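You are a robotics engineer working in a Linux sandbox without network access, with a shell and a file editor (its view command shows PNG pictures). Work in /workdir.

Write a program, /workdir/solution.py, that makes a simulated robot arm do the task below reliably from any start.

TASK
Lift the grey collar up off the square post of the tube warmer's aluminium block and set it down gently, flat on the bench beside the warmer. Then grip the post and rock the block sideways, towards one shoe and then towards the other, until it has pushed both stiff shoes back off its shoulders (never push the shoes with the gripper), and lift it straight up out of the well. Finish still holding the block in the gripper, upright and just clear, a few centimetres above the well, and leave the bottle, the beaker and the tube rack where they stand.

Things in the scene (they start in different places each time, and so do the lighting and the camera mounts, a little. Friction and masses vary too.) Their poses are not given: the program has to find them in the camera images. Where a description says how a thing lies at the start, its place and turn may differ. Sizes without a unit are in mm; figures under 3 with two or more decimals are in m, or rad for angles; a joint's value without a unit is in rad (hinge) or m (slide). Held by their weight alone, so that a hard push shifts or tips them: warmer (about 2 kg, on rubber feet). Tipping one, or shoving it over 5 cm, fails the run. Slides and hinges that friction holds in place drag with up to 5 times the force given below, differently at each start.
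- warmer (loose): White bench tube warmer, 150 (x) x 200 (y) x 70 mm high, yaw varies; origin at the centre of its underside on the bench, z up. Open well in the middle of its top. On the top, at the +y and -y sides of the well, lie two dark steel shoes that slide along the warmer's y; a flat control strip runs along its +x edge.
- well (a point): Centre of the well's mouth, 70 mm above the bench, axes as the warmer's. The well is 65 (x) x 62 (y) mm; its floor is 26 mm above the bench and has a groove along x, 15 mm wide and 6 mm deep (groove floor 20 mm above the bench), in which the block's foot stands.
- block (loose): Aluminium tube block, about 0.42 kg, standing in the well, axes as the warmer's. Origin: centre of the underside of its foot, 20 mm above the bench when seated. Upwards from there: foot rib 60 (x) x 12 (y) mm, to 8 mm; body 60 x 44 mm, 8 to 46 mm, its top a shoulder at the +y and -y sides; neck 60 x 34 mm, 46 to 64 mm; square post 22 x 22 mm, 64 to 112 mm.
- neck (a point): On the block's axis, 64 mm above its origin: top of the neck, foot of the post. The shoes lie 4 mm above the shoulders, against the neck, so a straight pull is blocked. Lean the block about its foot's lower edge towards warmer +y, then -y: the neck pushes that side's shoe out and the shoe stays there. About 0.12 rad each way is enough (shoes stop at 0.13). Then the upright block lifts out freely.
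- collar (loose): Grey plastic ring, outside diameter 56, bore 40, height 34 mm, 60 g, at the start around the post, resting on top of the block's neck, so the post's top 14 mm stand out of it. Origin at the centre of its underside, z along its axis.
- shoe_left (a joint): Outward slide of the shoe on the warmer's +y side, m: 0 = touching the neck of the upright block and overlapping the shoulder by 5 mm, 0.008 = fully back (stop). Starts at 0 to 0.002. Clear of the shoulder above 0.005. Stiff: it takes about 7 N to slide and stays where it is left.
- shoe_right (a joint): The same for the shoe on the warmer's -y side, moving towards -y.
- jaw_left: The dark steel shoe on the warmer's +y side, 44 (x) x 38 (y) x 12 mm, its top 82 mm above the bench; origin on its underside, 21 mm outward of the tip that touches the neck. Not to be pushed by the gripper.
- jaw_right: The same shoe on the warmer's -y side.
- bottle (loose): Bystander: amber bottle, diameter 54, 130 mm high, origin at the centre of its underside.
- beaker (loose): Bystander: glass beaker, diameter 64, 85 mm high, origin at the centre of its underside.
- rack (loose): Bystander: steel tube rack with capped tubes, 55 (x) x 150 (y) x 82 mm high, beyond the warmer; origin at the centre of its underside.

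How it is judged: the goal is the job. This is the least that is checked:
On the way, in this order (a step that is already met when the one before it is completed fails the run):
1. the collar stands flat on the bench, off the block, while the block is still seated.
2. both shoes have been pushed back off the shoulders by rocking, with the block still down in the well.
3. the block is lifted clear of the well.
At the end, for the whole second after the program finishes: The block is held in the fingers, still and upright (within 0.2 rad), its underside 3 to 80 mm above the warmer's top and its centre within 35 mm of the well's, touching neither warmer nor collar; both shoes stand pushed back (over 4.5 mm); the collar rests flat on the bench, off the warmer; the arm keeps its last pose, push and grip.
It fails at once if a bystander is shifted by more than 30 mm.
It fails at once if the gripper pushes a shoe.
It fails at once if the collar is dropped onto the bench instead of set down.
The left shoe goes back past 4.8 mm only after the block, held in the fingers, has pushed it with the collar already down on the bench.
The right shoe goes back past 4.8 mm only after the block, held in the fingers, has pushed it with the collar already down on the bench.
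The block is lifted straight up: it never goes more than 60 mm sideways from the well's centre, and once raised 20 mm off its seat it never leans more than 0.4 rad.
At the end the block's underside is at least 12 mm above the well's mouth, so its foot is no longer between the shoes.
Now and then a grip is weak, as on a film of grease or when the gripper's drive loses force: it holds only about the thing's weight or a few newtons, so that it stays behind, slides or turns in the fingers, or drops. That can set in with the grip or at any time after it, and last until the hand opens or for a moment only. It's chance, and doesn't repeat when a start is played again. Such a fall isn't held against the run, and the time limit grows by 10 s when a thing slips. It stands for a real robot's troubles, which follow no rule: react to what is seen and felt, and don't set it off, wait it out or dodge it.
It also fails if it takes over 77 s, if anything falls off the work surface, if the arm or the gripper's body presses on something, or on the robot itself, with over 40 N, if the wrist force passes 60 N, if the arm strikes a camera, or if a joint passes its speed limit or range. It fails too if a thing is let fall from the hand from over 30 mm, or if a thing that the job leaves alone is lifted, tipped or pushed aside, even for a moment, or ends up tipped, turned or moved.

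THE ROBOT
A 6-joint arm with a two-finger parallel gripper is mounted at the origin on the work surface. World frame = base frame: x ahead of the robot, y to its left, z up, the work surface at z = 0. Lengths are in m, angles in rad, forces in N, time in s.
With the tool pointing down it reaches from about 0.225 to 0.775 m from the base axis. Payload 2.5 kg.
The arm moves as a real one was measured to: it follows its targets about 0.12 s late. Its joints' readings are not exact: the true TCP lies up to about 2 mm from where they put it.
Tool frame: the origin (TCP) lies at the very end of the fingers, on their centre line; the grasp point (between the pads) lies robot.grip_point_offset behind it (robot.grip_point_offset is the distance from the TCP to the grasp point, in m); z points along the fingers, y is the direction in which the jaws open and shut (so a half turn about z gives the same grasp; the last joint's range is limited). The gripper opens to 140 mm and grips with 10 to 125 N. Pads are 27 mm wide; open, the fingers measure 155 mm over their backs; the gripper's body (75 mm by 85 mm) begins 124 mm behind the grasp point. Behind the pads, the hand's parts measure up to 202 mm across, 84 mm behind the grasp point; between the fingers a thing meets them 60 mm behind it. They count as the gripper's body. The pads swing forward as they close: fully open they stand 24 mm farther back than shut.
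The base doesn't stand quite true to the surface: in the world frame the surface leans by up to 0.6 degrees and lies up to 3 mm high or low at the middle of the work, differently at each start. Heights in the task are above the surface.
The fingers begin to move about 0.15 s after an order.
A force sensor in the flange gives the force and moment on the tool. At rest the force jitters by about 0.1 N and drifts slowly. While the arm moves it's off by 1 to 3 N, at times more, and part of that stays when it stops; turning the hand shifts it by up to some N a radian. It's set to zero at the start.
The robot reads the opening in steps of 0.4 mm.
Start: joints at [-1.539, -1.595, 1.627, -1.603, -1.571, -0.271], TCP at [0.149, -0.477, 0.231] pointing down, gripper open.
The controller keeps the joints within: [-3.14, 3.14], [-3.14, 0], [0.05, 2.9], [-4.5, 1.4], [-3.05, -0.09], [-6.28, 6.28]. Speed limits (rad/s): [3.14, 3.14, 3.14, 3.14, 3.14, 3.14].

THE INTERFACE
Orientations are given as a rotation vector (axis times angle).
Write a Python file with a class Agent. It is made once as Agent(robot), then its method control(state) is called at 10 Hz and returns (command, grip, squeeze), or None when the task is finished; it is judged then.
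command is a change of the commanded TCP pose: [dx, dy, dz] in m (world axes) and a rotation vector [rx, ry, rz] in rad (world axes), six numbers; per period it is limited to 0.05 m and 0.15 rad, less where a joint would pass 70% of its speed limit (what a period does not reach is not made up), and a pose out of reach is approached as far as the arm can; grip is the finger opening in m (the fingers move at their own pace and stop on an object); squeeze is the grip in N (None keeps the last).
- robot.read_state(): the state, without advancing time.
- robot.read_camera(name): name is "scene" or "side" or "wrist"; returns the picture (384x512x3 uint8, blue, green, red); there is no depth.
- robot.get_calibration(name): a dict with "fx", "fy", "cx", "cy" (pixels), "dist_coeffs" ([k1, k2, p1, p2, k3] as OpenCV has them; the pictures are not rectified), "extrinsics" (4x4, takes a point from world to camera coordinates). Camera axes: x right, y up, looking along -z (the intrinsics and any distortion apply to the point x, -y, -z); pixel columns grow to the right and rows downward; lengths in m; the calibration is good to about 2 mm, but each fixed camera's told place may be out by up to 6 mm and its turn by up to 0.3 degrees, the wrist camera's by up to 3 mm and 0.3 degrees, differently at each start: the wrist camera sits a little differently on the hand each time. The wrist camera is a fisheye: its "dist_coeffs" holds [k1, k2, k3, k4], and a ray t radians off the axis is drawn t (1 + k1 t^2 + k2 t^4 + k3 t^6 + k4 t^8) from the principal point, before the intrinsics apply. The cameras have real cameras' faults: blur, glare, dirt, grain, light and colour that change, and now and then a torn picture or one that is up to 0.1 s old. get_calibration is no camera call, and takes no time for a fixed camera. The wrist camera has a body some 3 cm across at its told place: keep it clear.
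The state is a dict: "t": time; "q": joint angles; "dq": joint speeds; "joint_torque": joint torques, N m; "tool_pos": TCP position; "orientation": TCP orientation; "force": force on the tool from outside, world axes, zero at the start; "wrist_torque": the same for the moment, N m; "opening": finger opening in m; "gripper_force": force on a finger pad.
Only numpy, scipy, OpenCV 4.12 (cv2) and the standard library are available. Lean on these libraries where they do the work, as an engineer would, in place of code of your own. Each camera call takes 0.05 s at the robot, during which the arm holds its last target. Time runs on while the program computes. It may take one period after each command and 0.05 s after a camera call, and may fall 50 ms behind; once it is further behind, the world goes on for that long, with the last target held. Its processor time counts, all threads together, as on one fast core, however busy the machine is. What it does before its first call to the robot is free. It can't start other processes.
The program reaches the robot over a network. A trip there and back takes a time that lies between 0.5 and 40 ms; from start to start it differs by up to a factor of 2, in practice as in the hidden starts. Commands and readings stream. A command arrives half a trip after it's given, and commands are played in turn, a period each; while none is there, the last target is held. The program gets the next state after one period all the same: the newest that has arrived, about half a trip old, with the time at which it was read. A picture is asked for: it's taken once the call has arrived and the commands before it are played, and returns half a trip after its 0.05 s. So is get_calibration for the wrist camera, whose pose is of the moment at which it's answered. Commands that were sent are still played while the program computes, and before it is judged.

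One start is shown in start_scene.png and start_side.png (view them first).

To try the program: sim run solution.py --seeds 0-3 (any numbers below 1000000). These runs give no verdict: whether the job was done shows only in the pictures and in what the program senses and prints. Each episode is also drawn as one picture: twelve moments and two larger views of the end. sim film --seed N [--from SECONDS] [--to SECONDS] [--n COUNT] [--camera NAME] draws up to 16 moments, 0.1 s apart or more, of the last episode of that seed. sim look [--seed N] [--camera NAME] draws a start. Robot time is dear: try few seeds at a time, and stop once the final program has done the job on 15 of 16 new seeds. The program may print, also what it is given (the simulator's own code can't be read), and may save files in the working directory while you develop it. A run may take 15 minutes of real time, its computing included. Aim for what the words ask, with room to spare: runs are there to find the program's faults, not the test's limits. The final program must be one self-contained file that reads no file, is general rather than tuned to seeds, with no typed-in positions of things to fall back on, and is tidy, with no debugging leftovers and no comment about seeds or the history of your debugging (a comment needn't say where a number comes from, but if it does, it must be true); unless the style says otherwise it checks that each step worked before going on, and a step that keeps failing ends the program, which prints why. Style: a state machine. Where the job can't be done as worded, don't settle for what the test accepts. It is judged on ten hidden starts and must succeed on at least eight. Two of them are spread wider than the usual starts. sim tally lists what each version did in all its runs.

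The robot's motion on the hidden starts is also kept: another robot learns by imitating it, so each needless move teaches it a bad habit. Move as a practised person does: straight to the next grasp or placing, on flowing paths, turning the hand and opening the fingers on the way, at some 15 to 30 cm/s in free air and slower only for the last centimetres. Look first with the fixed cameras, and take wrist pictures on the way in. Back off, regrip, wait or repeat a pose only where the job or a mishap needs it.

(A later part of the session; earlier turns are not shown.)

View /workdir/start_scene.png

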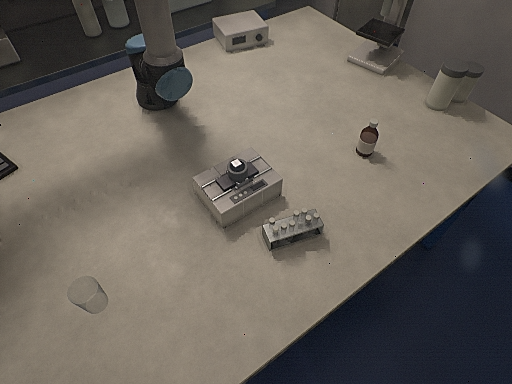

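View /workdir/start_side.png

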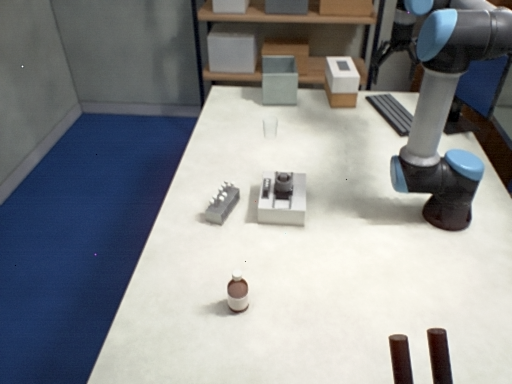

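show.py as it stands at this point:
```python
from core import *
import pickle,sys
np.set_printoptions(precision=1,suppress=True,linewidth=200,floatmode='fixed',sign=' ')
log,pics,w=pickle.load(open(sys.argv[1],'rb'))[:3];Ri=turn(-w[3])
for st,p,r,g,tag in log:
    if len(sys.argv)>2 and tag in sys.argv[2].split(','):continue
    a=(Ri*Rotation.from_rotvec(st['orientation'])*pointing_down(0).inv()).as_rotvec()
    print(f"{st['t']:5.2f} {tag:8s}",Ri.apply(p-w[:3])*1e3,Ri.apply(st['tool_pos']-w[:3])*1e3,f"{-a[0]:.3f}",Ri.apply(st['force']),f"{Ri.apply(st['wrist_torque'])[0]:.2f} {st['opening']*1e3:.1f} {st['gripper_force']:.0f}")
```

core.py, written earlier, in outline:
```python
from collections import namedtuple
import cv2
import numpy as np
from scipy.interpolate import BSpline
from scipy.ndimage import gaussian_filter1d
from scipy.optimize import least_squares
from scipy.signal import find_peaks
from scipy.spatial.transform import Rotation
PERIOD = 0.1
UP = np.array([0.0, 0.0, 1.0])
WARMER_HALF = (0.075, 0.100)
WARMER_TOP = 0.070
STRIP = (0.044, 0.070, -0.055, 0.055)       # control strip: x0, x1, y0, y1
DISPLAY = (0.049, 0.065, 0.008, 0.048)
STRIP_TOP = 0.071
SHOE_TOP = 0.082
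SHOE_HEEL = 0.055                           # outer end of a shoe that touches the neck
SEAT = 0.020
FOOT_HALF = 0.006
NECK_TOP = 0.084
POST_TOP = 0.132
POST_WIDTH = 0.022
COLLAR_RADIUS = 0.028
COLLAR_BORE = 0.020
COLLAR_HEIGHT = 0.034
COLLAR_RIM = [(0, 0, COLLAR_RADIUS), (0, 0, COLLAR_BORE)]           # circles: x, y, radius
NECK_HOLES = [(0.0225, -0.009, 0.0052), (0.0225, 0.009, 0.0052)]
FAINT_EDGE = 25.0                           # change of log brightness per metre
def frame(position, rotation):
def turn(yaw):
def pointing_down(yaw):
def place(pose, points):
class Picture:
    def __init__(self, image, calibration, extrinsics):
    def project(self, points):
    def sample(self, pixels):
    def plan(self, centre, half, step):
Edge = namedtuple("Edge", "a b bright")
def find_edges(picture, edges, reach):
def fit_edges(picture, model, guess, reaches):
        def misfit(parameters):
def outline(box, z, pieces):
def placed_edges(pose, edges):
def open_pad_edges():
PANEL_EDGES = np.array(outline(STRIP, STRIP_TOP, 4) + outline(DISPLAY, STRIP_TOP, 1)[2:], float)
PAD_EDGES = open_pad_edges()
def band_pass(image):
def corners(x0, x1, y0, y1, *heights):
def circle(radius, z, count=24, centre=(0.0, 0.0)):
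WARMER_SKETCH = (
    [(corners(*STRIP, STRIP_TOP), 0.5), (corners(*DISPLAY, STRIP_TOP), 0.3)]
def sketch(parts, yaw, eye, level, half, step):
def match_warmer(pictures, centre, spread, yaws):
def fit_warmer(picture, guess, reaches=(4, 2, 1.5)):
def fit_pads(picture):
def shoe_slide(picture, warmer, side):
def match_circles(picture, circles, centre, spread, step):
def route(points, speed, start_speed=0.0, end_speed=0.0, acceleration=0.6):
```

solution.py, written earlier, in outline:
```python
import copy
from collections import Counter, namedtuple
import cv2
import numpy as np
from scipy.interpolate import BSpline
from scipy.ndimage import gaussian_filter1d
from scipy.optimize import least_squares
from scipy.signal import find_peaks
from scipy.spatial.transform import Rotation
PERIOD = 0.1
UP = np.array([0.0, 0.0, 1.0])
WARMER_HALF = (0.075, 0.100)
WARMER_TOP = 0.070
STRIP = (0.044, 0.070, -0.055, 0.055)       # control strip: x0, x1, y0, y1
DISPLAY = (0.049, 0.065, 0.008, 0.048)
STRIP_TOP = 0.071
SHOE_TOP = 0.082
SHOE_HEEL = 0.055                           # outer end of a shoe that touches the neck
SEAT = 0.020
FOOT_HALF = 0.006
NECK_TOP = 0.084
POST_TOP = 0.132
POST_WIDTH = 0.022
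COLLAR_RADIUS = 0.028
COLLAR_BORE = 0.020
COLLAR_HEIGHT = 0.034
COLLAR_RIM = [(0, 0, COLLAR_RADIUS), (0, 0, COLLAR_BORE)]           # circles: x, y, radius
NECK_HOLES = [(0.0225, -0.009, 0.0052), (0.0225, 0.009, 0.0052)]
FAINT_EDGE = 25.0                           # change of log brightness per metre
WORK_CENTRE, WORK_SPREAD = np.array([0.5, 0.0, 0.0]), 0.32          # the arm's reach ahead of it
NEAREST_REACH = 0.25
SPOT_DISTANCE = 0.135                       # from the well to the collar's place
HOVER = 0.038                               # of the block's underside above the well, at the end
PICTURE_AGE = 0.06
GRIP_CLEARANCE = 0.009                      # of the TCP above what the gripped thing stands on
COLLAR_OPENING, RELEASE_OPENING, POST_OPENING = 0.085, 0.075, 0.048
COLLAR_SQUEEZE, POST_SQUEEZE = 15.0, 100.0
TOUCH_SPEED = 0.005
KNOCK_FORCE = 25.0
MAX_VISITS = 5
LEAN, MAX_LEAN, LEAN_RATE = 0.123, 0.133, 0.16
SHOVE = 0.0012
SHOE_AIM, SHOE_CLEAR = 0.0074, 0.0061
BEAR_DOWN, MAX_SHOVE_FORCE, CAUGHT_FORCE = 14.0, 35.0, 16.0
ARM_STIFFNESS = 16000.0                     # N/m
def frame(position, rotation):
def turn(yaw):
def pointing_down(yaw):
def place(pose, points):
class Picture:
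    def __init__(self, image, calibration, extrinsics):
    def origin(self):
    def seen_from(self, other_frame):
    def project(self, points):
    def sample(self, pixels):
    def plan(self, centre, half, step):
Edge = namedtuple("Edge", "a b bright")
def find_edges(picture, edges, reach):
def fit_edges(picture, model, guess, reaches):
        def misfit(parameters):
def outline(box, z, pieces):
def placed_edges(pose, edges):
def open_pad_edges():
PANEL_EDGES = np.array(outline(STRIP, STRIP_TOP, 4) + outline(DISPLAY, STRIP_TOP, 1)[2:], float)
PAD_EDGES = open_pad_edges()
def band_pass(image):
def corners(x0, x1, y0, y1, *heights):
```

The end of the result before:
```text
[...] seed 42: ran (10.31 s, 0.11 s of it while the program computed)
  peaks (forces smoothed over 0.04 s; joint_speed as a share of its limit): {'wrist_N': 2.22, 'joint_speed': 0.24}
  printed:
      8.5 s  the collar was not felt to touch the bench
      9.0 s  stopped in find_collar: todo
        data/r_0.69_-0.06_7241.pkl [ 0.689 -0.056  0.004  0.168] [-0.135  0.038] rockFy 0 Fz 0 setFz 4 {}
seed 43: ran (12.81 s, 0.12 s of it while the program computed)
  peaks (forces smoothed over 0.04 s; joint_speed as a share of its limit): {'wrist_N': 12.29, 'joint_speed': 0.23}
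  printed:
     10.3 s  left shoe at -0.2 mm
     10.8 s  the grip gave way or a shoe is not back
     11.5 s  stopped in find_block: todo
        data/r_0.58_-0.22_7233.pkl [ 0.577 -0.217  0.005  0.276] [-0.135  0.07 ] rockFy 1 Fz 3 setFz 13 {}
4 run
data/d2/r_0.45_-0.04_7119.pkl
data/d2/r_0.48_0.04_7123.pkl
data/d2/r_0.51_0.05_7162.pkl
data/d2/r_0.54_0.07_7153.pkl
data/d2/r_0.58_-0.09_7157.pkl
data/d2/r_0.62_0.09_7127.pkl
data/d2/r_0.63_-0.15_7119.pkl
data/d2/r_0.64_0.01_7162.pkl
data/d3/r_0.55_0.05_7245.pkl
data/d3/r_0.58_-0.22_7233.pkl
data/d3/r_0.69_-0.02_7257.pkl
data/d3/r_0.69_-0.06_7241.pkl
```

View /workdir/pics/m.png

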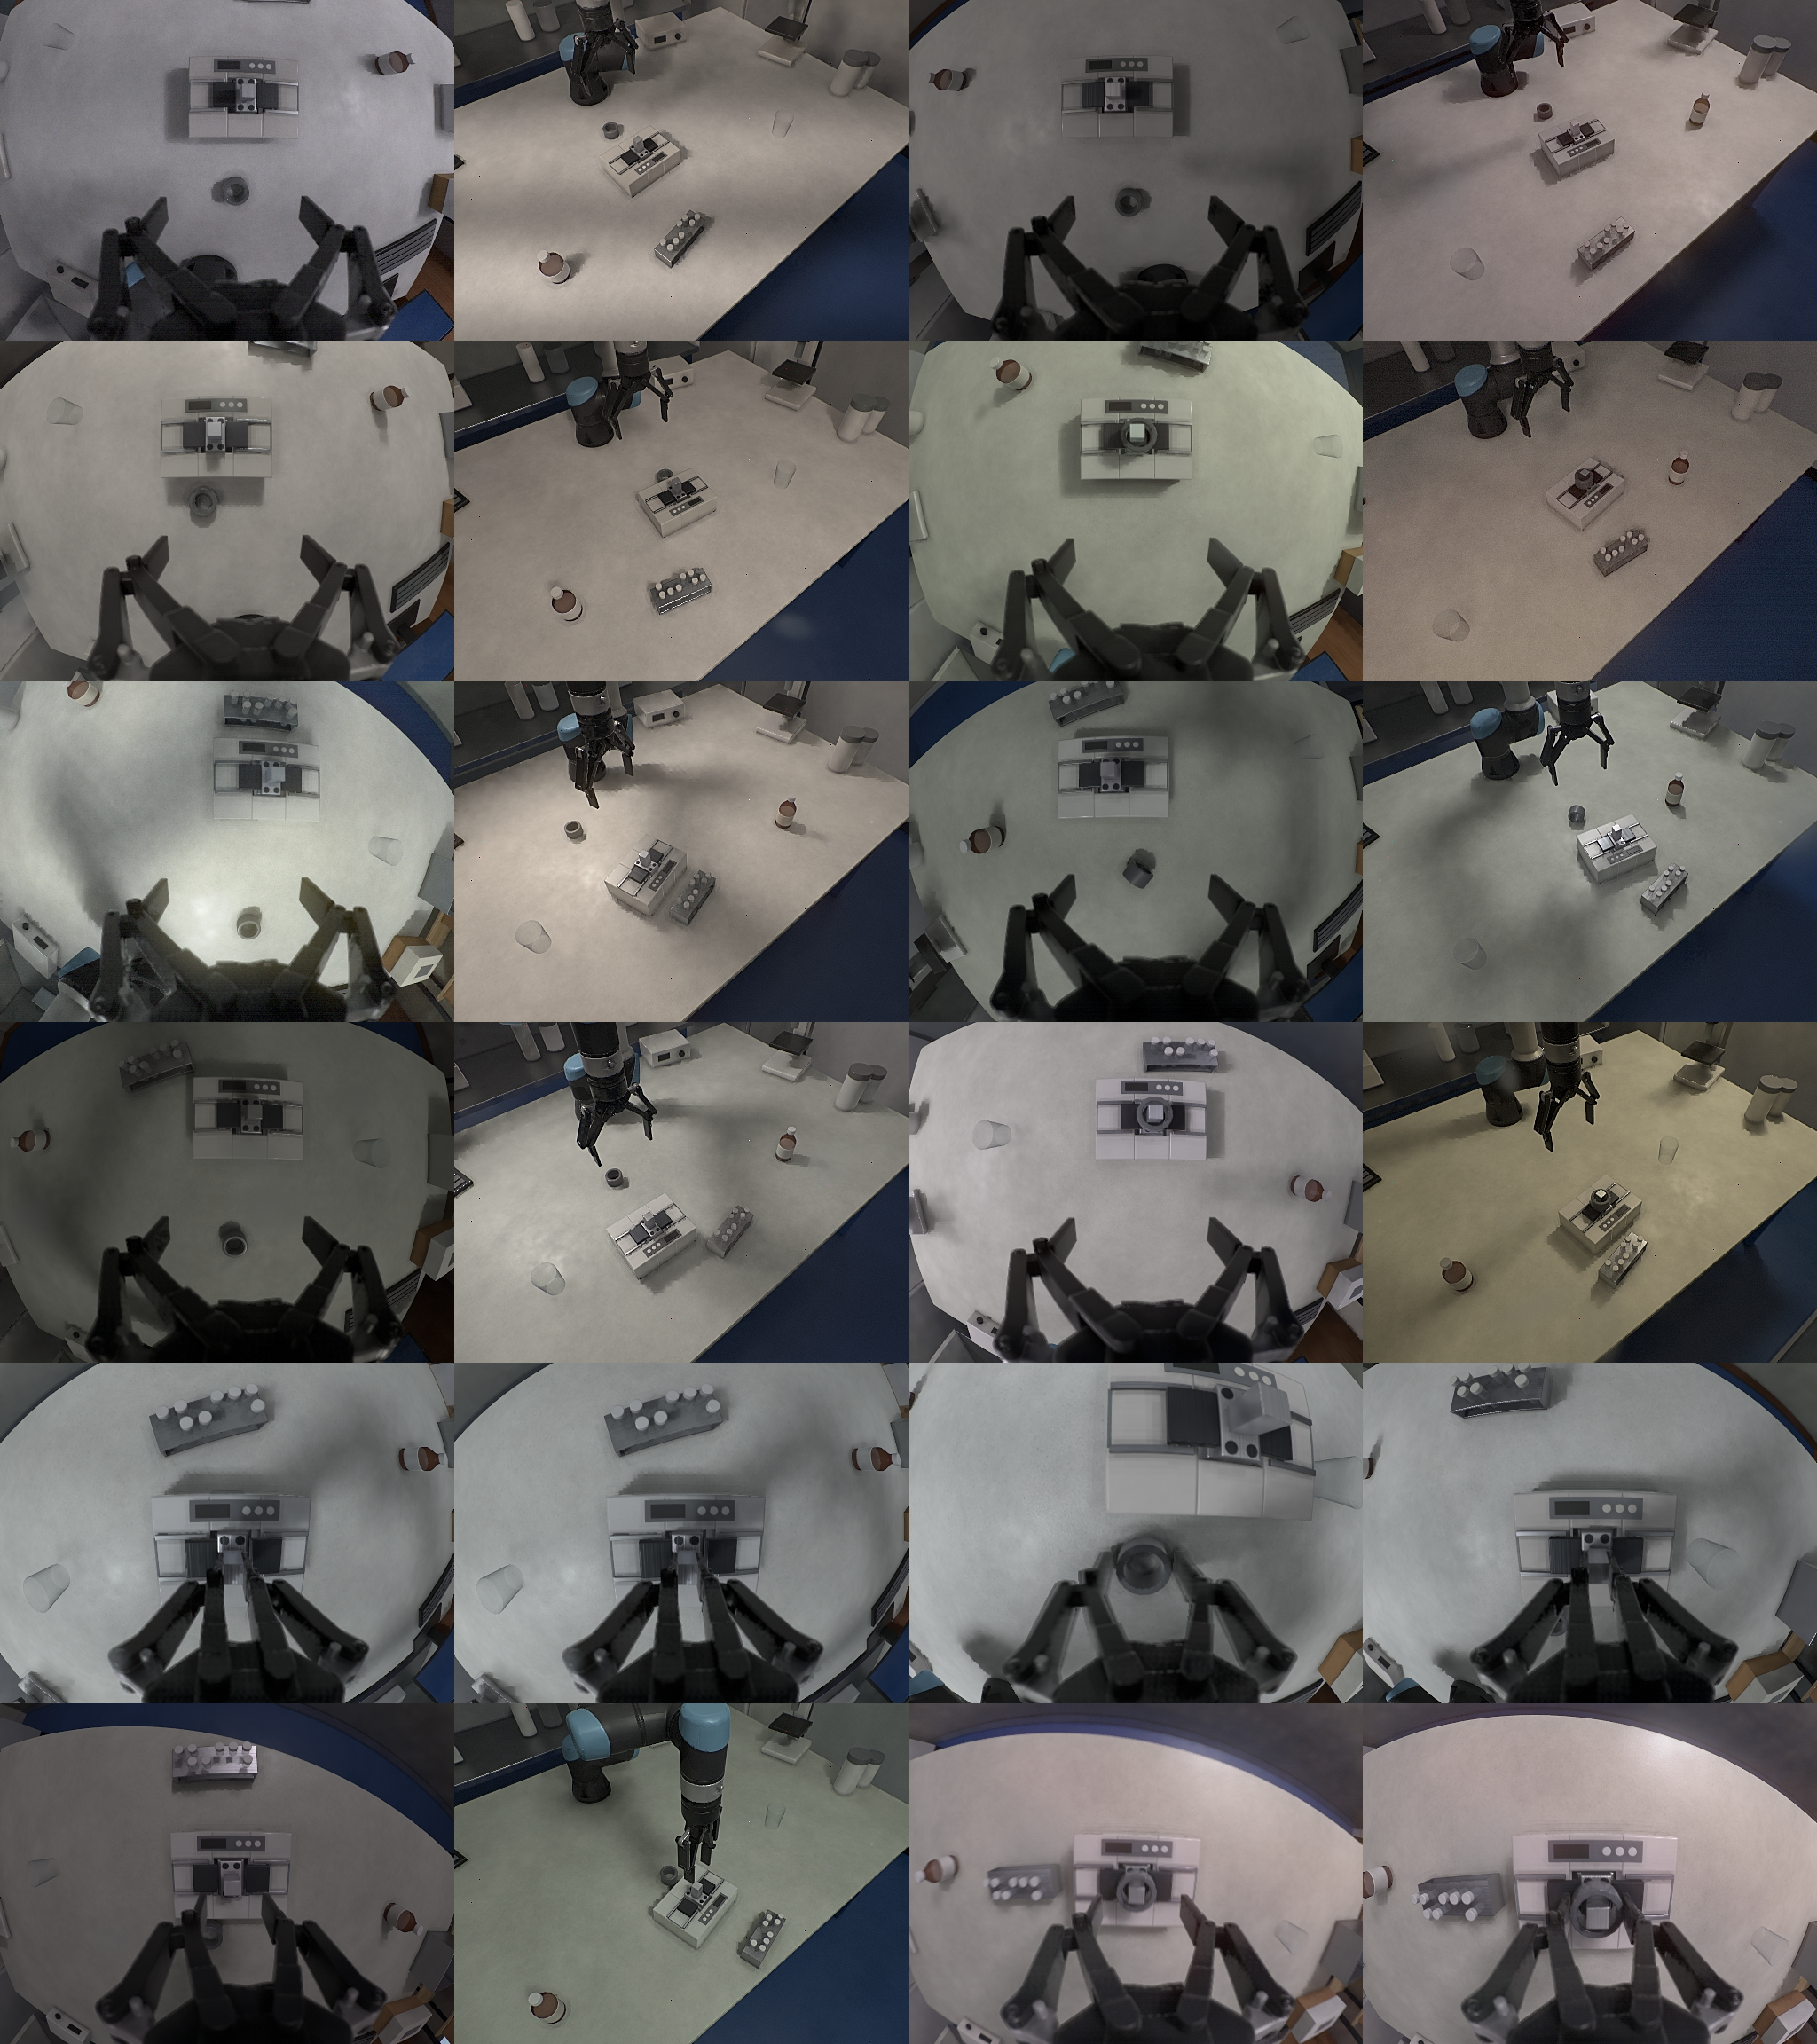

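```bash
cd /workdir; python3 show.py data/d3/r_0.55*.pkl | grep -E 'grip_post|rock'; echo; python3 show.py data/d3/r_0.58*.pkl | grep -E 'grip_post|rock';echo;  python3 show.py data/d3/r_0.69_-0.06*.pkl approach; python3 - <<'E'
from core import *
import pickle,glob
row=[]
for f,ix in (('0.55',(-4,-3,-1)),('0.58',(-2,-1)),('0.69_-0.06',(-1,))):
    log,pics,w=pickle.load(open(glob.glob(f'data/d3/r_{f}*')[0],'rb'))
    for i in ix:
        c=pics[i][2][110:290,160:360].astype(float);c=np.clip(c/np.percentile(c,99)*255,0,255).astype(np.uint8)
        row.append(cv2.resize(c,None,fx=3,fy=3,interpolation=cv2.INTER_CUBIC))
cv2.imwrite('pics/m.png',np.vstack([np.hstack(row[:3]),np.hstack(row[3:])]))
E
```

View /workdir/pics/m.png

```text
 9.58 grip_post [  0.0   0.0  93.0] [-5.5 -0.3 96.1] 0.000 [ 0.6  0.2 -0.9] 0.02 48.1 0
 9.68 grip_post [  0.0   0.0  93.0] [-1.4 -0.1 93.7] 0.000 [-0.1 -0.2 -0.1] 0.03 48.1 0
 9.78 grip_post [  0.0   0.0  93.0] [-0.3 -0.0 93.1] 0.000 [-0.4 -1.0 -0.2] 0.04 48.1 0
 9.88 grip_post [  0.0   0.0  93.0] [-0.1 -0.0 93.0] 0.000 [-0.0 -0.7  0.2] 0.02 40.3 0
 9.98 grip_post [  0.0   0.0  93.0] [  0.2   0.1  93.3] -0.000 [-1.6 -0.7  1.9] -0.05 19.0 98
10.08 rock     [  0.0   0.2  92.9] [  0.2   0.1  93.4] -0.000 [-0.9 -0.3  4.0] 0.03 19.0 98
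10.24 rock     [-0.0  0.9 92.8] [  0.2   0.2  93.4] 0.000 [-0.9 -0.2  4.6] 0.12 19.0 98
10.34 rock     [  0.0   1.9  92.8] [  0.2   0.4  93.3] 0.003 [-1.4 -0.6  5.6] 0.08 19.0 98
10.44 rock     [-0.0  3.1 92.7] [  0.2   0.9  93.3] 0.010 [-2.0 -0.1  6.9] -0.05 19.0 99
10.54 rock     [-0.0  4.4 92.7] [  0.3   1.4  93.3] 0.021 [-1.3 -4.8  7.4] -1.22 19.0 99
10.64 rock     [-0.0  5.8 92.7] [  0.4   1.9  93.3] 0.036 [-1.2 -9.5  8.5] -3.02 19.0 99
10.74 rock     [  0.0   7.1  92.6] [  0.5   2.9  93.3] 0.052 [-1.7 -9.9  8.9] -3.30 19.0 99
10.84 rock     [  0.0   8.3  92.5] [  0.5   4.2  93.3] 0.069 [ -1.3 -10.7   8.9] -3.52 19.0 99
10.94 rock     [-0.0  9.3 92.5] [  0.5   5.4  93.3] 0.085 [ -1.3 -11.2   9.8] -3.72 19.0 99
11.04 rock     [  0.0  10.0  92.4] [  0.5   6.6  93.2] 0.100 [ -1.7 -12.2   9.8] -3.89 19.0 99
11.14 rock     [  0.0  10.2  92.3] [  0.5   7.6  93.2] 0.112 [ -1.4 -12.0  10.0] -4.08 19.0 99
11.24 rock     [  0.0  10.2  92.3] [  0.6   8.2  93.2] 0.120 [ -2.1 -12.5  10.8] -4.36 19.0 99
11.34 rock     [  0.0  10.2  92.3] [  0.6   8.5  93.2] 0.125 [ -2.5 -12.5  11.9] -4.48 19.0 99
11.44 rock     [  0.0  10.6  92.3] [  0.6   8.6  93.2] 0.126 [ -2.5 -12.6  11.8] -4.42 19.0 99
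11.61 rock     [  0.0  11.3  92.3] [  0.6   8.6  93.2] 0.126 [ -2.2 -12.7  11.5] -4.45 19.0 99
11.71 rock     [  0.0  12.1  92.2] [  0.6   8.8  93.2] 0.128 [ -2.6 -13.6  12.5] -4.88 19.0 99
11.81 rock     [  0.0  12.4  92.2] [  0.6   9.2  93.2] 0.131 [ -3.2 -15.3  13.3] -5.44 19.0 99
11.91 rock     [  0.0  12.4  92.2] [  0.7   9.8  93.2] 0.135 [ -3.2 -15.7  14.0] -5.75 19.0 99
12.01 rock     [  0.0  12.4  92.2] [  0.7  10.2  93.2] 0.136 [ -3.0 -15.8  14.0] -5.75 19.0 99
12.11 rock     [  0.0  12.8  92.2] [  0.7  10.3  93.2] 0.137 [ -2.9 -16.0  14.1] -5.77 19.0 99
12.28 rock     [  0.0  13.5  92.2] [  0.7  10.4  93.2] 0.137 [ -3.2 -16.3  14.1] -5.88 19.0 99
12.38 rock     [  0.0  13.9  92.2] [  0.7  10.7  93.2] 0.137 [ -2.7 -16.6  13.9] -5.79 19.0 99
12.47 rock     [  0.0  13.9  92.2] [  0.7  11.2  93.2] 0.137 [ -1.8 -15.6  13.5] -5.50 19.0 100
12.57 rock     [  0.0  13.9  92.2] [  0.8  11.7  93.2] 0.137 [ -1.6 -15.7  13.2] -5.64 19.0 100
12.68 rock     [  0.0  13.7  92.2] [  0.8  11.8  93.2] 0.137 [ -1.6 -15.8  13.4] -5.66 19.0 100
12.84 rock     [  0.0  12.9  92.2] [  0.8  11.8  93.2] 0.137 [ -1.4 -15.4  13.2] -5.60 19.0 99
12.94 rock     [-0.0 11.8 92.2] [  0.8  11.7  93.2] 0.134 [ -1.0 -14.1  12.2] -5.12 19.0 99
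13.04 rock     [  0.0  10.3  92.2] [  0.8  11.4  93.1] 0.127 [ -0.2 -10.7  10.7] -3.93 19.0 99
13.14 rock     [-0.0  8.7 92.2] [  0.7  11.0  93.1] 0.116 [-0.5 -5.4  9.3] -2.18 19.0 99
13.24 rock     [  0.0   7.0  92.1] [  0.7  10.1  93.1] 0.102 [-0.8 -3.4  9.8] -1.45 19.0 99
13.34 rock     [  0.0   5.2  92.0] [  0.7   8.8  93.1] 0.086 [-0.7 -2.0 11.2] -0.92 19.0 99
13.44 rock     [  0.0   3.6  92.0] [  0.8   7.3  93.1] 0.070 [-0.2 -0.5 12.3] -0.32 19.0 100
13.54 rock     [  0.0   2.2  91.9] [  0.8   5.9  93.1] 0.053 [-0.5  0.7 12.4] 0.30 19.0 100
13.64 rock     [  0.0   1.0  91.8] [  0.8   4.4  93.1] 0.037 [-0.3  1.6 12.0] 0.92 19.0 100
13.74 rock     [  0.0   0.3  91.8] [  0.8   3.2  93.1] 0.023 [-0.2  2.9 12.4] 1.44 19.0 100
13.84 rock     [  0.0   0.0  91.8] [  0.9   2.1  93.1] 0.011 [-0.4  2.8 14.1] 1.44 19.0 100
13.94 rock     [  0.0   0.0  91.8] [  0.9   1.2  93.1] 0.003 [-0.2  2.9 14.9] 1.30 19.0 100
14.04 rock     [  0.0   0.0  91.8] [  0.9   0.9  93.2] -0.000 [-0.1  3.1 14.8] 1.48 19.0 100

 9.47 grip_post [  0.0   0.0  93.0] [-5.1  0.3 95.8] -0.000 [-1.7  0.8 -0.6] -0.02 48.1 0
 9.57 grip_post [  0.0   0.0  93.0] [-1.3  0.1 93.6] -0.000 [-2.0  0.5 -0.1] -0.02 48.1 0
 9.68 grip_post [  0.0   0.0  93.0] [-0.3  0.1 93.0] -0.000 [-2.4  0.6 -0.1] -0.01 48.1 0
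 9.78 grip_post [  0.0   0.0  93.0] [-0.1  0.0 93.0] -0.000 [-2.2  0.5  0.0] -0.01 40.3 0
 9.88 grip_post [  0.0   0.0  93.0] [ 0.1 -0.0 93.3] 0.000 [-3.9  3.6  3.4] 0.96 19.0 98
 9.97 rock     [-0.0  0.2 92.9] [  0.1   0.0  93.3] 0.000 [-3.0  2.7  4.4] 0.60 19.0 98
10.13 rock     [-0.0  0.2 92.9] [  0.1   0.1  93.2] 0.001 [-2.2  1.5  1.8] 0.26 20.9 44
10.23 rock     [-0.0  0.2 92.9] [  0.1   0.2  93.1] 0.002 [-2.3  1.4  2.6] 0.30 20.9 37
10.33 rock     [-0.0  0.2 92.8] [  0.1   0.2  93.1] 0.003 [-2.3  1.4  2.5] 0.30 20.9 36
10.50 rock     [-0.0  0.1 92.6] [  0.1   0.2  93.1] 0.003 [-2.3  1.4  3.0] 0.34 20.9 36
10.60 rock     [-0.0  0.0 92.5] [  0.1   0.1  93.1] 0.003 [-2.5  1.4  3.7] 0.35 20.9 36
10.70 rock     [  0.0   0.0  92.3] [  0.1   0.1  93.0] 0.002 [-2.4  1.3  3.7] 0.35 20.9 36
10.80 rock     [  0.0   0.0  92.3] [ 0.1 -0.0 92.8] 0.001 [-2.1  1.4  3.5] 0.38 20.9 36
10.90 rock     [  0.0   0.0  92.3] [ 0.2 -0.0 92.7] 0.001 [-2.1  1.7  3.7] 0.44 20.9 36

 3.60 grip_collar [  3.5  -3.6 138.6] [  5.0  -5.3 163.2] -0.000 [-1.3  0.3 -0.8] 0.02 85.0 0
 3.77 grip_collar [  1.8  -1.8 126.0] [  4.7  -5.1 147.1] -0.000 [-0.6  0.3  0.6] -0.02 85.0 0
 3.87 grip_collar [  0.8  -0.6 112.2] [  4.0  -4.1 140.3] 0.000 [-0.1 -0.0  0.9] 0.02 85.0 0
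 3.97 grip_collar [ 0.3 -0.0 99.6] [  2.6  -2.4 129.5] 0.000 [-0.5  0.5  0.7] 0.01 85.0 0
 4.07 grip_collar [  0.2   0.1  91.9] [  1.4  -1.1 116.4] 0.000 [-1.3  1.2 -1.0] 0.04 85.0 0
 4.17 grip_collar [  0.2   0.1  89.4] [  0.6  -0.3 103.9] -0.000 [-2.0  0.4 -0.8] 0.02 85.0 0
 4.27 grip_collar [  0.2   0.1  89.4] [  0.2   0.1  95.0] -0.000 [-0.6  0.8 -1.0] 0.02 85.0 0
 4.37 grip_collar [  0.2   0.1  89.4] [  0.2   0.2  90.8] -0.000 [-0.8  0.2 -0.3] 0.01 85.0 0
 4.47 grip_collar [  0.2   0.1  89.4] [  0.2   0.1  89.6] -0.000 [-0.4  0.3 -0.1] 0.00 79.1 0
 4.57 grip_collar [  0.2   0.1  89.4] [  0.2   0.1  89.4] -0.000 [-1.4  0.1  6.7] -0.01 56.3 15
 4.67 carry_collar [  0.2   0.1  92.1] [  0.3   0.0  89.6] 0.000 [-0.7  0.5  1.8] 0.01 56.0 15
 4.83 carry_collar [   0.2    0.1  100.4] [  0.2   0.1  89.7] -0.000 [-0.3  0.6 -0.7] 0.00 53.7 21
 4.92 carry_collar [   0.2    0.1  114.2] [  0.0   0.2  91.8] -0.000 [-0.9  1.0 -1.6] 0.02 54.1 13
 5.03 carry_collar [   0.2    0.1  131.6] [  0.0   0.2  98.5] -0.000 [-0.9  0.7 -2.2] 0.03 54.1 12
 5.12 carry_collar [   0.2    0.1  144.3] [   0.1    0.1  110.5] -0.000 [-0.3 -0.2 -1.6] 0.03 54.1 12
 5.22 carry_collar [ -0.2   0.2 151.7] [   0.3    0.1  126.0] -0.000 [-0.4  0.5 -0.7] 0.03 54.1 12
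 5.33 carry_collar [ -7.0   2.1 156.7] [  0.4  -0.0 139.7] 0.000 [-0.8  0.2  0.1] 0.02 54.1 12
 5.42 carry_collar [-20.6   5.9 159.9] [ -0.6   0.2 148.8] 0.000 [ 0.6  0.5 -0.8] -0.01 54.1 12
 5.53 carry_collar [-39.7  11.3 161.7] [ -6.0   1.8 154.6] 0.000 [ 0.6  0.4 -0.3] -0.02 54.1 12
 5.62 carry_collar [-62.7  17.8 162.4] [-17.5   5.0 158.5] -0.000 [ 0.1  0.0 -0.5] -0.02 54.1 12
 5.72 carry_collar [-85.0  24.0 160.0] [-34.6   9.8 160.9] -0.000 [ 1.2  0.6 -1.2] -0.01 54.1 12
 5.83 carry_collar [-103.0   29.1  150.5] [-55.8  15.7 162.0] -0.000 [-0.8 -0.4  0.6] 0.02 54.1 12
 5.92 carry_collar [-117.3   33.1  133.3] [-77.4  21.8 160.2] 0.000 [-1.1  0.9  0.3] 0.05 54.1 12
 6.03 carry_collar [-126.5   35.7  111.4] [-96.3  27.1 152.6] 0.000 [-1.1 -0.5  0.3] 0.03 54.1 12
 6.12 carry_collar [-131.7   37.2   88.1] [-111.6   31.4  137.8] 0.000 [-0.4  1.2  0.6] 0.04 54.1 12
 6.22 carry_collar [-134.1   37.9   66.8] [-122.3   34.4  117.7] 0.000 [-0.4 -0.4  1.2] 0.01 54.1 12
 6.33 carry_collar [-134.9   38.1   50.8] [-129.1   36.4   95.3] 0.000 [-1.0  0.2 -0.5] 0.02 54.1 12
 6.42 carry_collar [-135.0   38.1   40.4] [-132.7   37.5   73.8] -0.000 [-1.2  0.6 -0.0] 0.01 54.1 12
 6.53 set_collar_down [-135.0   38.1   33.3] [-134.4   37.9   56.5] -0.000 [-0.4  0.1 -1.4] 0.01 54.1 12
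 6.69 set_collar_down [-135.0   38.1   25.0] [-135.1   38.2   41.1] -0.000 [-0.8  1.0 -0.8] 0.01 54.1 12
 6.79 set_collar_down [-135.0   38.1   16.6] [-134.9   38.1   35.1] -0.000 [-0.3  0.9  0.4] 0.00 54.1 12
 6.89 set_collar_down [-135.0   38.1    9.9] [-135.0   38.1   27.3] -0.000 [-0.4  0.5 -0.7] 0.01 54.1 12
 6.99 set_collar_down [-135.0   38.1    7.4] [-135.0   38.1   19.3] -0.000 [-0.3 -0.3 -0.8] -0.00 54.1 12
 7.09 set_collar_down [-135.0   38.1    6.9] [-135.1   38.2   12.4] -0.000 [-0.2  0.2 -1.2] 0.01 54.1 12
 7.19 set_collar_down [-135.0   38.1    6.4] [-135.1   38.2    8.6] -0.000 [-0.2  0.2 -1.0] -0.00 54.1 12
 7.29 set_collar_down [-135.0   38.1    5.9] [-135.1   38.2    7.2] -0.000 [-0.3  0.9 -0.4] 0.00 54.1 12
 7.39 set_collar_down [-135.0   38.1    5.4] [-135.1   38.1    6.5] -0.000 [-0.5  0.8 -0.1] 0.01 54.1 12
 7.49 set_collar_down [-135.0   38.1    4.9] [-135.0   38.1    6.0] -0.000 [-0.6  0.6  0.0] -0.00 54.1 12
 7.59 set_collar_down [-135.0   38.1    4.4] [-135.0   38.1    5.5] -0.000 [-0.6  0.7 -0.3] 0.01 54.1 12
 7.69 set_collar_down [-135.0   38.1    3.9] [-135.0   38.1    5.0] -0.000 [-0.7  0.3  0.3] 0.01 54.1 12
 7.79 set_collar_down [-135.0   38.1    3.4] [-134.9   38.1    4.6] 0.000 [-0.8  0.1  1.2] 0.08 54.1 12
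 7.89 set_collar_down [-135.0   38.1    2.9] [-134.9   38.1    4.1] 0.000 [-0.4  0.2  1.6] 0.07 54.1 12
 7.99 set_collar_down [-135.0   38.1    2.4] [-134.9   38.1    3.6] 0.000 [-1.2  0.1  1.9] 0.06 54.1 12
 8.09 set_collar_down [-135.0   38.1    1.9] [-134.9   38.1    3.1] 0.000 [-0.7  0.1  2.2] 0.06 54.1 12
 8.19 set_collar_down [-135.0   38.1    1.4] [-134.9   38.1    2.6] 0.000 [-0.5  0.4  2.0] 0.06 54.1 12
 8.29 set_collar_down [-135.0   38.1    0.9] [-134.9   38.1    2.1] 0.000 [-0.7  0.5  1.9] 0.06 54.1 12
 8.39 set_collar_down [-135.0   38.1    0.4] [-134.9   38.1    1.6] 0.000 [-0.7  0.2  1.4] 0.07 54.1 12
 8.49 find_collar [-135.0   38.1    0.4] [-134.9   38.1    1.1] 0.000 [-1.0  0.7  1.6] 0.07 54.1 12
 8.59 find_collar [-135.0   38.1    0.4] [-134.9   38.1    0.7] 0.000 [-0.8  0.8  1.5] 0.07 54.1 12
 8.69 find_collar [-135.0   38.1    0.4] [-134.9   38.1    0.5] 0.000 [-0.8  0.7  1.6] 0.07 54.1 12
 8.79 find_collar [-135.0   38.1    0.4] [-134.9   38.1    0.5] 0.000 [-0.9  0.8  1.6] 0.08 54.1 12
 8.89 find_collar [-135.0   38.1    0.4] [-134.9   38.1    0.5] 0.000 [-0.6  0.7  1.7] 0.07 54.1 12
```

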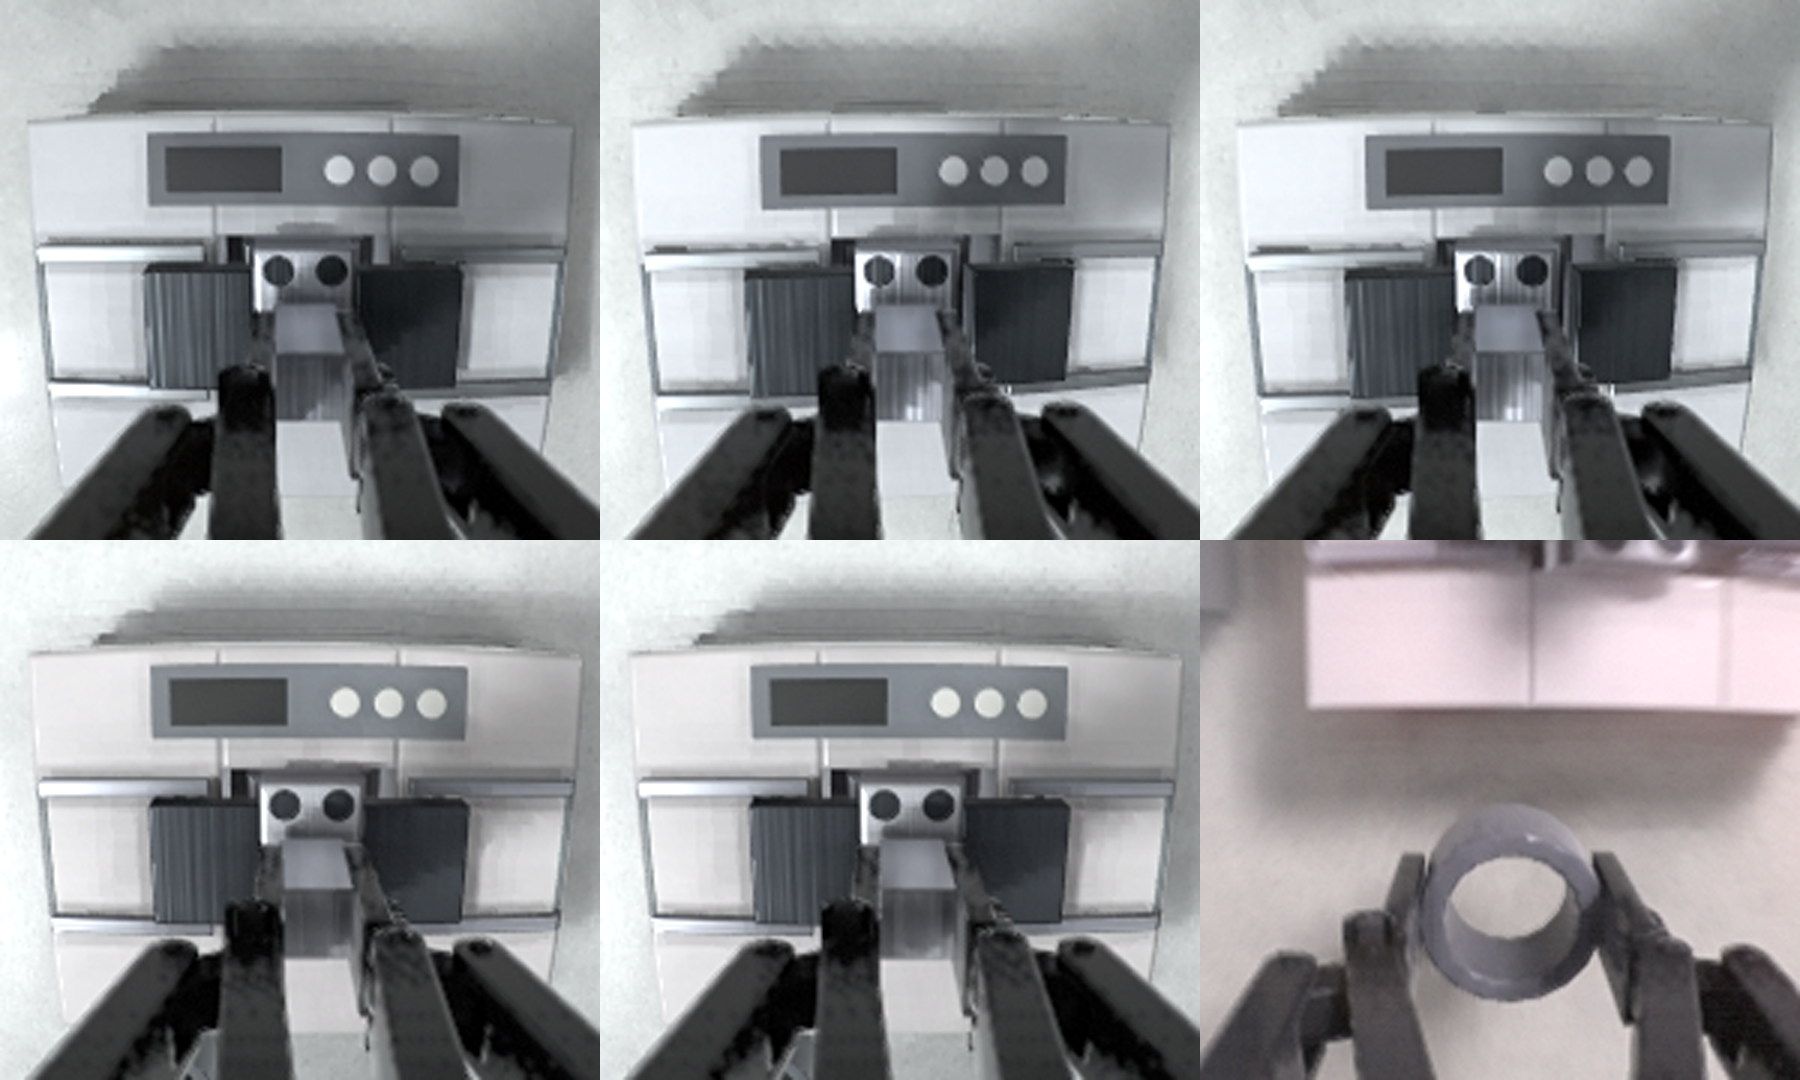

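```bash
cd /workdir; python3 - <<'E'
from solution import *
import pickle,glob
np.set_printoptions(precision=1,suppress=True,linewidth=200)
for f in sorted(glob.glob('data/old/r_*')+glob.glob('data/d3/r_*')):
    log,pics,w=pickle.load(open(f,'rb'));print(f)
    for tag,n,im,cal,M,st in pics:
        if tag not in('rock','grip_post'):continue
        T=tool_frame(st);P=Picture(im,cal,M@np.linalg.inv(T));q,s=fit_warmer(P,w)
        m,sc=Agent.see_in_hand(None,P,T,NECK_HOLES,-.009)
        nk=turn(-q[3]).apply((T@[m[0],-m[1],.009,1])[:3]-q[:3])
        print('  ',tag,'warmer',turn(-w[3]).apply(q[:3]-w[:3])*1e3,'mark',m*1e3,round(sc,2),'neck',nk*1e3,'heel',np.array([shoe_slide(P,q,1),shoe_slide(P,q,-1)])*1e3,'M %.1f'%turn(-w[3]).apply(st['wrist_torque'])[0])
E
```

```text
data/d3/r_0.55_0.05_7245.pkl
   grip_post warmer [-0.   0.1  0.1] mark [1.  0.1] 0.93 neck [ 1.2  0.1 84.3] heel [-1.6  0.6] M 0.0
   rock warmer [-0.1  0.6 -0.4] mark [ 1.  -0.3] 0.91 neck [ 1.7  6.6 84.6] heel [0.  0.4] M -4.4
   rock warmer [-0.2  0.6 -0.6] mark [ 1.  -0.4] 0.92 neck [ 1.8  8.  85. ] heel [1.4 0.4] M -5.8
   rock warmer [-0.   1.8 -0.5] mark [ 1.  -0.4] 0.91 neck [ 1.8  8.4 84.8] heel [1.8 0.4] M -5.7
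data/d3/r_0.58_-0.22_7233.pkl
   grip_post warmer [ 0.1 -0.   0.1] mark [ 1.  -0.3] 0.96 neck [ 1.  -0.2 84.3] heel [-0.2 -0.2] M 0.6
   rock warmer [0.2 0.  0.1] mark [ 1.  -0.3] 0.96 neck [ 0.9 -0.1 84. ] heel [-0.2 -0.2] M 0.3
data/d3/r_0.69_-0.02_7257.pkl
   grip_post warmer [ 0.1 -0.1 -0.1] mark [ 1.  -0.3] 0.99 neck [ 1.1 -0.3 84.5] heel [0.4 1.2] M -0.0
   rock warmer [ 0.   0.2 -0. ] mark [ 1.  -0.3] 1.0 neck [ 1.2  7.  84.2] heel [6.4 1. ] M -2.7
   rock warmer [-0.1 -0.4 -0.4] mark [1.  0.3] 0.99 neck [ 2.  -6.9 84.8] heel [5.8 6.4] M 4.0
data/d3/r_0.69_-0.06_7241.pkl
data/old/r_0.47_0.03_6870.pkl
   grip_post warmer [-0.   0.1 -0.6] mark [1.  0.1] 0.97 neck [ 1.2 -0.  84.9] heel [0.4 1. ] M 0.2
   rock warmer [-0.1  0.3 -0.8] mark [ 1.  -0.3] 0.97 neck [ 1.5  6.9 85.1] heel [6.6 0.8] M -3.2
   rock warmer [-0.1 -0.2  0. ] mark [1.  0.1] 0.95 neck [ 1.9 -8.1 84.4] heel [5.4 7.6] M 3.0
data/old/r_0.50_-0.05_6866.pkl
   grip_post warmer [-0.  -0.  -0.2] mark [0.4 0.3] 0.89 neck [ 0.7  0.3 84.6] heel [1.4 0.6] M 0.1
   rock warmer [-0.1  0.3  0.1] mark [0.4 0.1] 0.9 neck [ 1.   7.2 84.2] heel [6.6 0.4] M -4.1
   rock warmer [ 0.  -0.2  0.9] mark [0.4 0.3] 0.87 neck [ 1.2 -7.3 83.6] heel [5.2 7.2] M 3.4
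data/old/r_0.51_-0.06_6795.pkl
   grip_post warmer [0.  0.  0.2] mark [1.  0.3] 0.98 neck [ 1.2  0.2 84.1] heel [1. 0.] M -0.1
   rock warmer [-0.   0.5 -0.1] mark [ 0.6 -0.1] 0.97 neck [ 1.2  6.6 84.5] heel [ 6.4 -0.2] M -3.9
   rock warmer [ 0.  -0.5  0.4] mark [1.  0.3] 0.98 neck [ 1.9 -7.  84.1] heel [6.4 6.2] M 4.1
data/old/r_0.51_-0.13_6868.pkl
   grip_post warmer [-0.1  0.1 -0.3] mark [0.8 0.1] 0.95 neck [ 1.1 -0.1 84.7] heel [0.8 0.6] M 0.1
   rock warmer [-0.2  0.4 -0.9] mark [ 0.4 -0.3] 0.95 neck [ 1.2  6.7 85.3] heel [6.6 0.2] M -3.8
   rock warmer [-0.2 -0.4 -0.5] mark [0.8 0.3] 0.95 neck [ 1.9 -7.  84.9] heel [6.8 6.6] M 4.1
data/old/r_0.56_-0.02_6869.pkl
   grip_post warmer [ 0.1  0.1 -0.3] mark [1.  0.3] 0.97 neck [ 1.1  0.  84.7] heel [1.8 1.2] M 0.2
   rock warmer [ 0.   0.5 -0.5] mark [ 1.  -0.3] 0.96 neck [ 1.4  6.8 84.8] heel [5.8 1. ] M -2.8
   rock warmer [-0.   0.5 -0.3] mark [ 0.8 -0.4] 0.95 neck [ 1.3  8.1 84.5] heel [7. 1.] M -4.0
   rock warmer [ 0.  -0.2 -0.1] mark [0.4 0.3] 0.98 neck [ 1.1 -7.9 82.9] heel [7.2 7.6] M 2.5
data/old/r_0.56_0.04_6793.pkl
   grip_post warmer [-0.   0.2 -0.3] mark [1.  0.4] 0.98 neck [ 1.2  0.3 84.6] heel [0.8 0.6] M 0.1
   rock warmer [-0.2  0.4 -0.9] mark [1.  0.3] 0.98 neck [ 1.8  7.3 85.3] heel [6.6 0.2] M -4.1
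   rock warmer [-0.  -0.3  0.4] mark [1.  0.4] 0.99 neck [ 1.8 -7.1 83.9] heel [6.4 6.6] M 2.9
data/old/r_0.63_-0.05_6796.pkl
   grip_post warmer [0.  0.1 0.4] mark [1.  0.1] 0.95 neck [ 1.1  0.  84. ] heel [1.4 0.2] M -0.0
   rock warmer [-0.2  0.1 -0.6] mark [ 0.4 -0.3] 0.93 neck [ 1.1  7.2 85. ] heel [6.2 0.2] M -3.2
   rock warmer [-0.  -0.4  0.7] mark [0.4 0.3] 0.97 neck [ 1.3 -6.7 83.6] heel [-2.2  5.8] M 3.7
   rock warmer [-0.  -0.7  0.4] mark [0.4 0.3] 0.98 neck [ 1.3 -7.6 84. ] heel [-2.   6.6] M 5.7
data/old/r_0.63_0.11_6793.pkl
   grip_post warmer [-0.   0.  -0.2] mark [1.  0.3] 0.98 neck [ 1.2  0.3 84.6] heel [1. 1.] M -0.1
   rock warmer [-0.1  0.3 -0.2] mark [1.  0.1] 0.98 neck [ 1.6  7.3 84.5] heel [6.8 0.8] M -4.0
   rock warmer [-0.  -0.1  0.7] mark [1.  0.4] 0.99 neck [ 1.7 -6.8 83.8] heel [6.2 6.4] M 3.4
```

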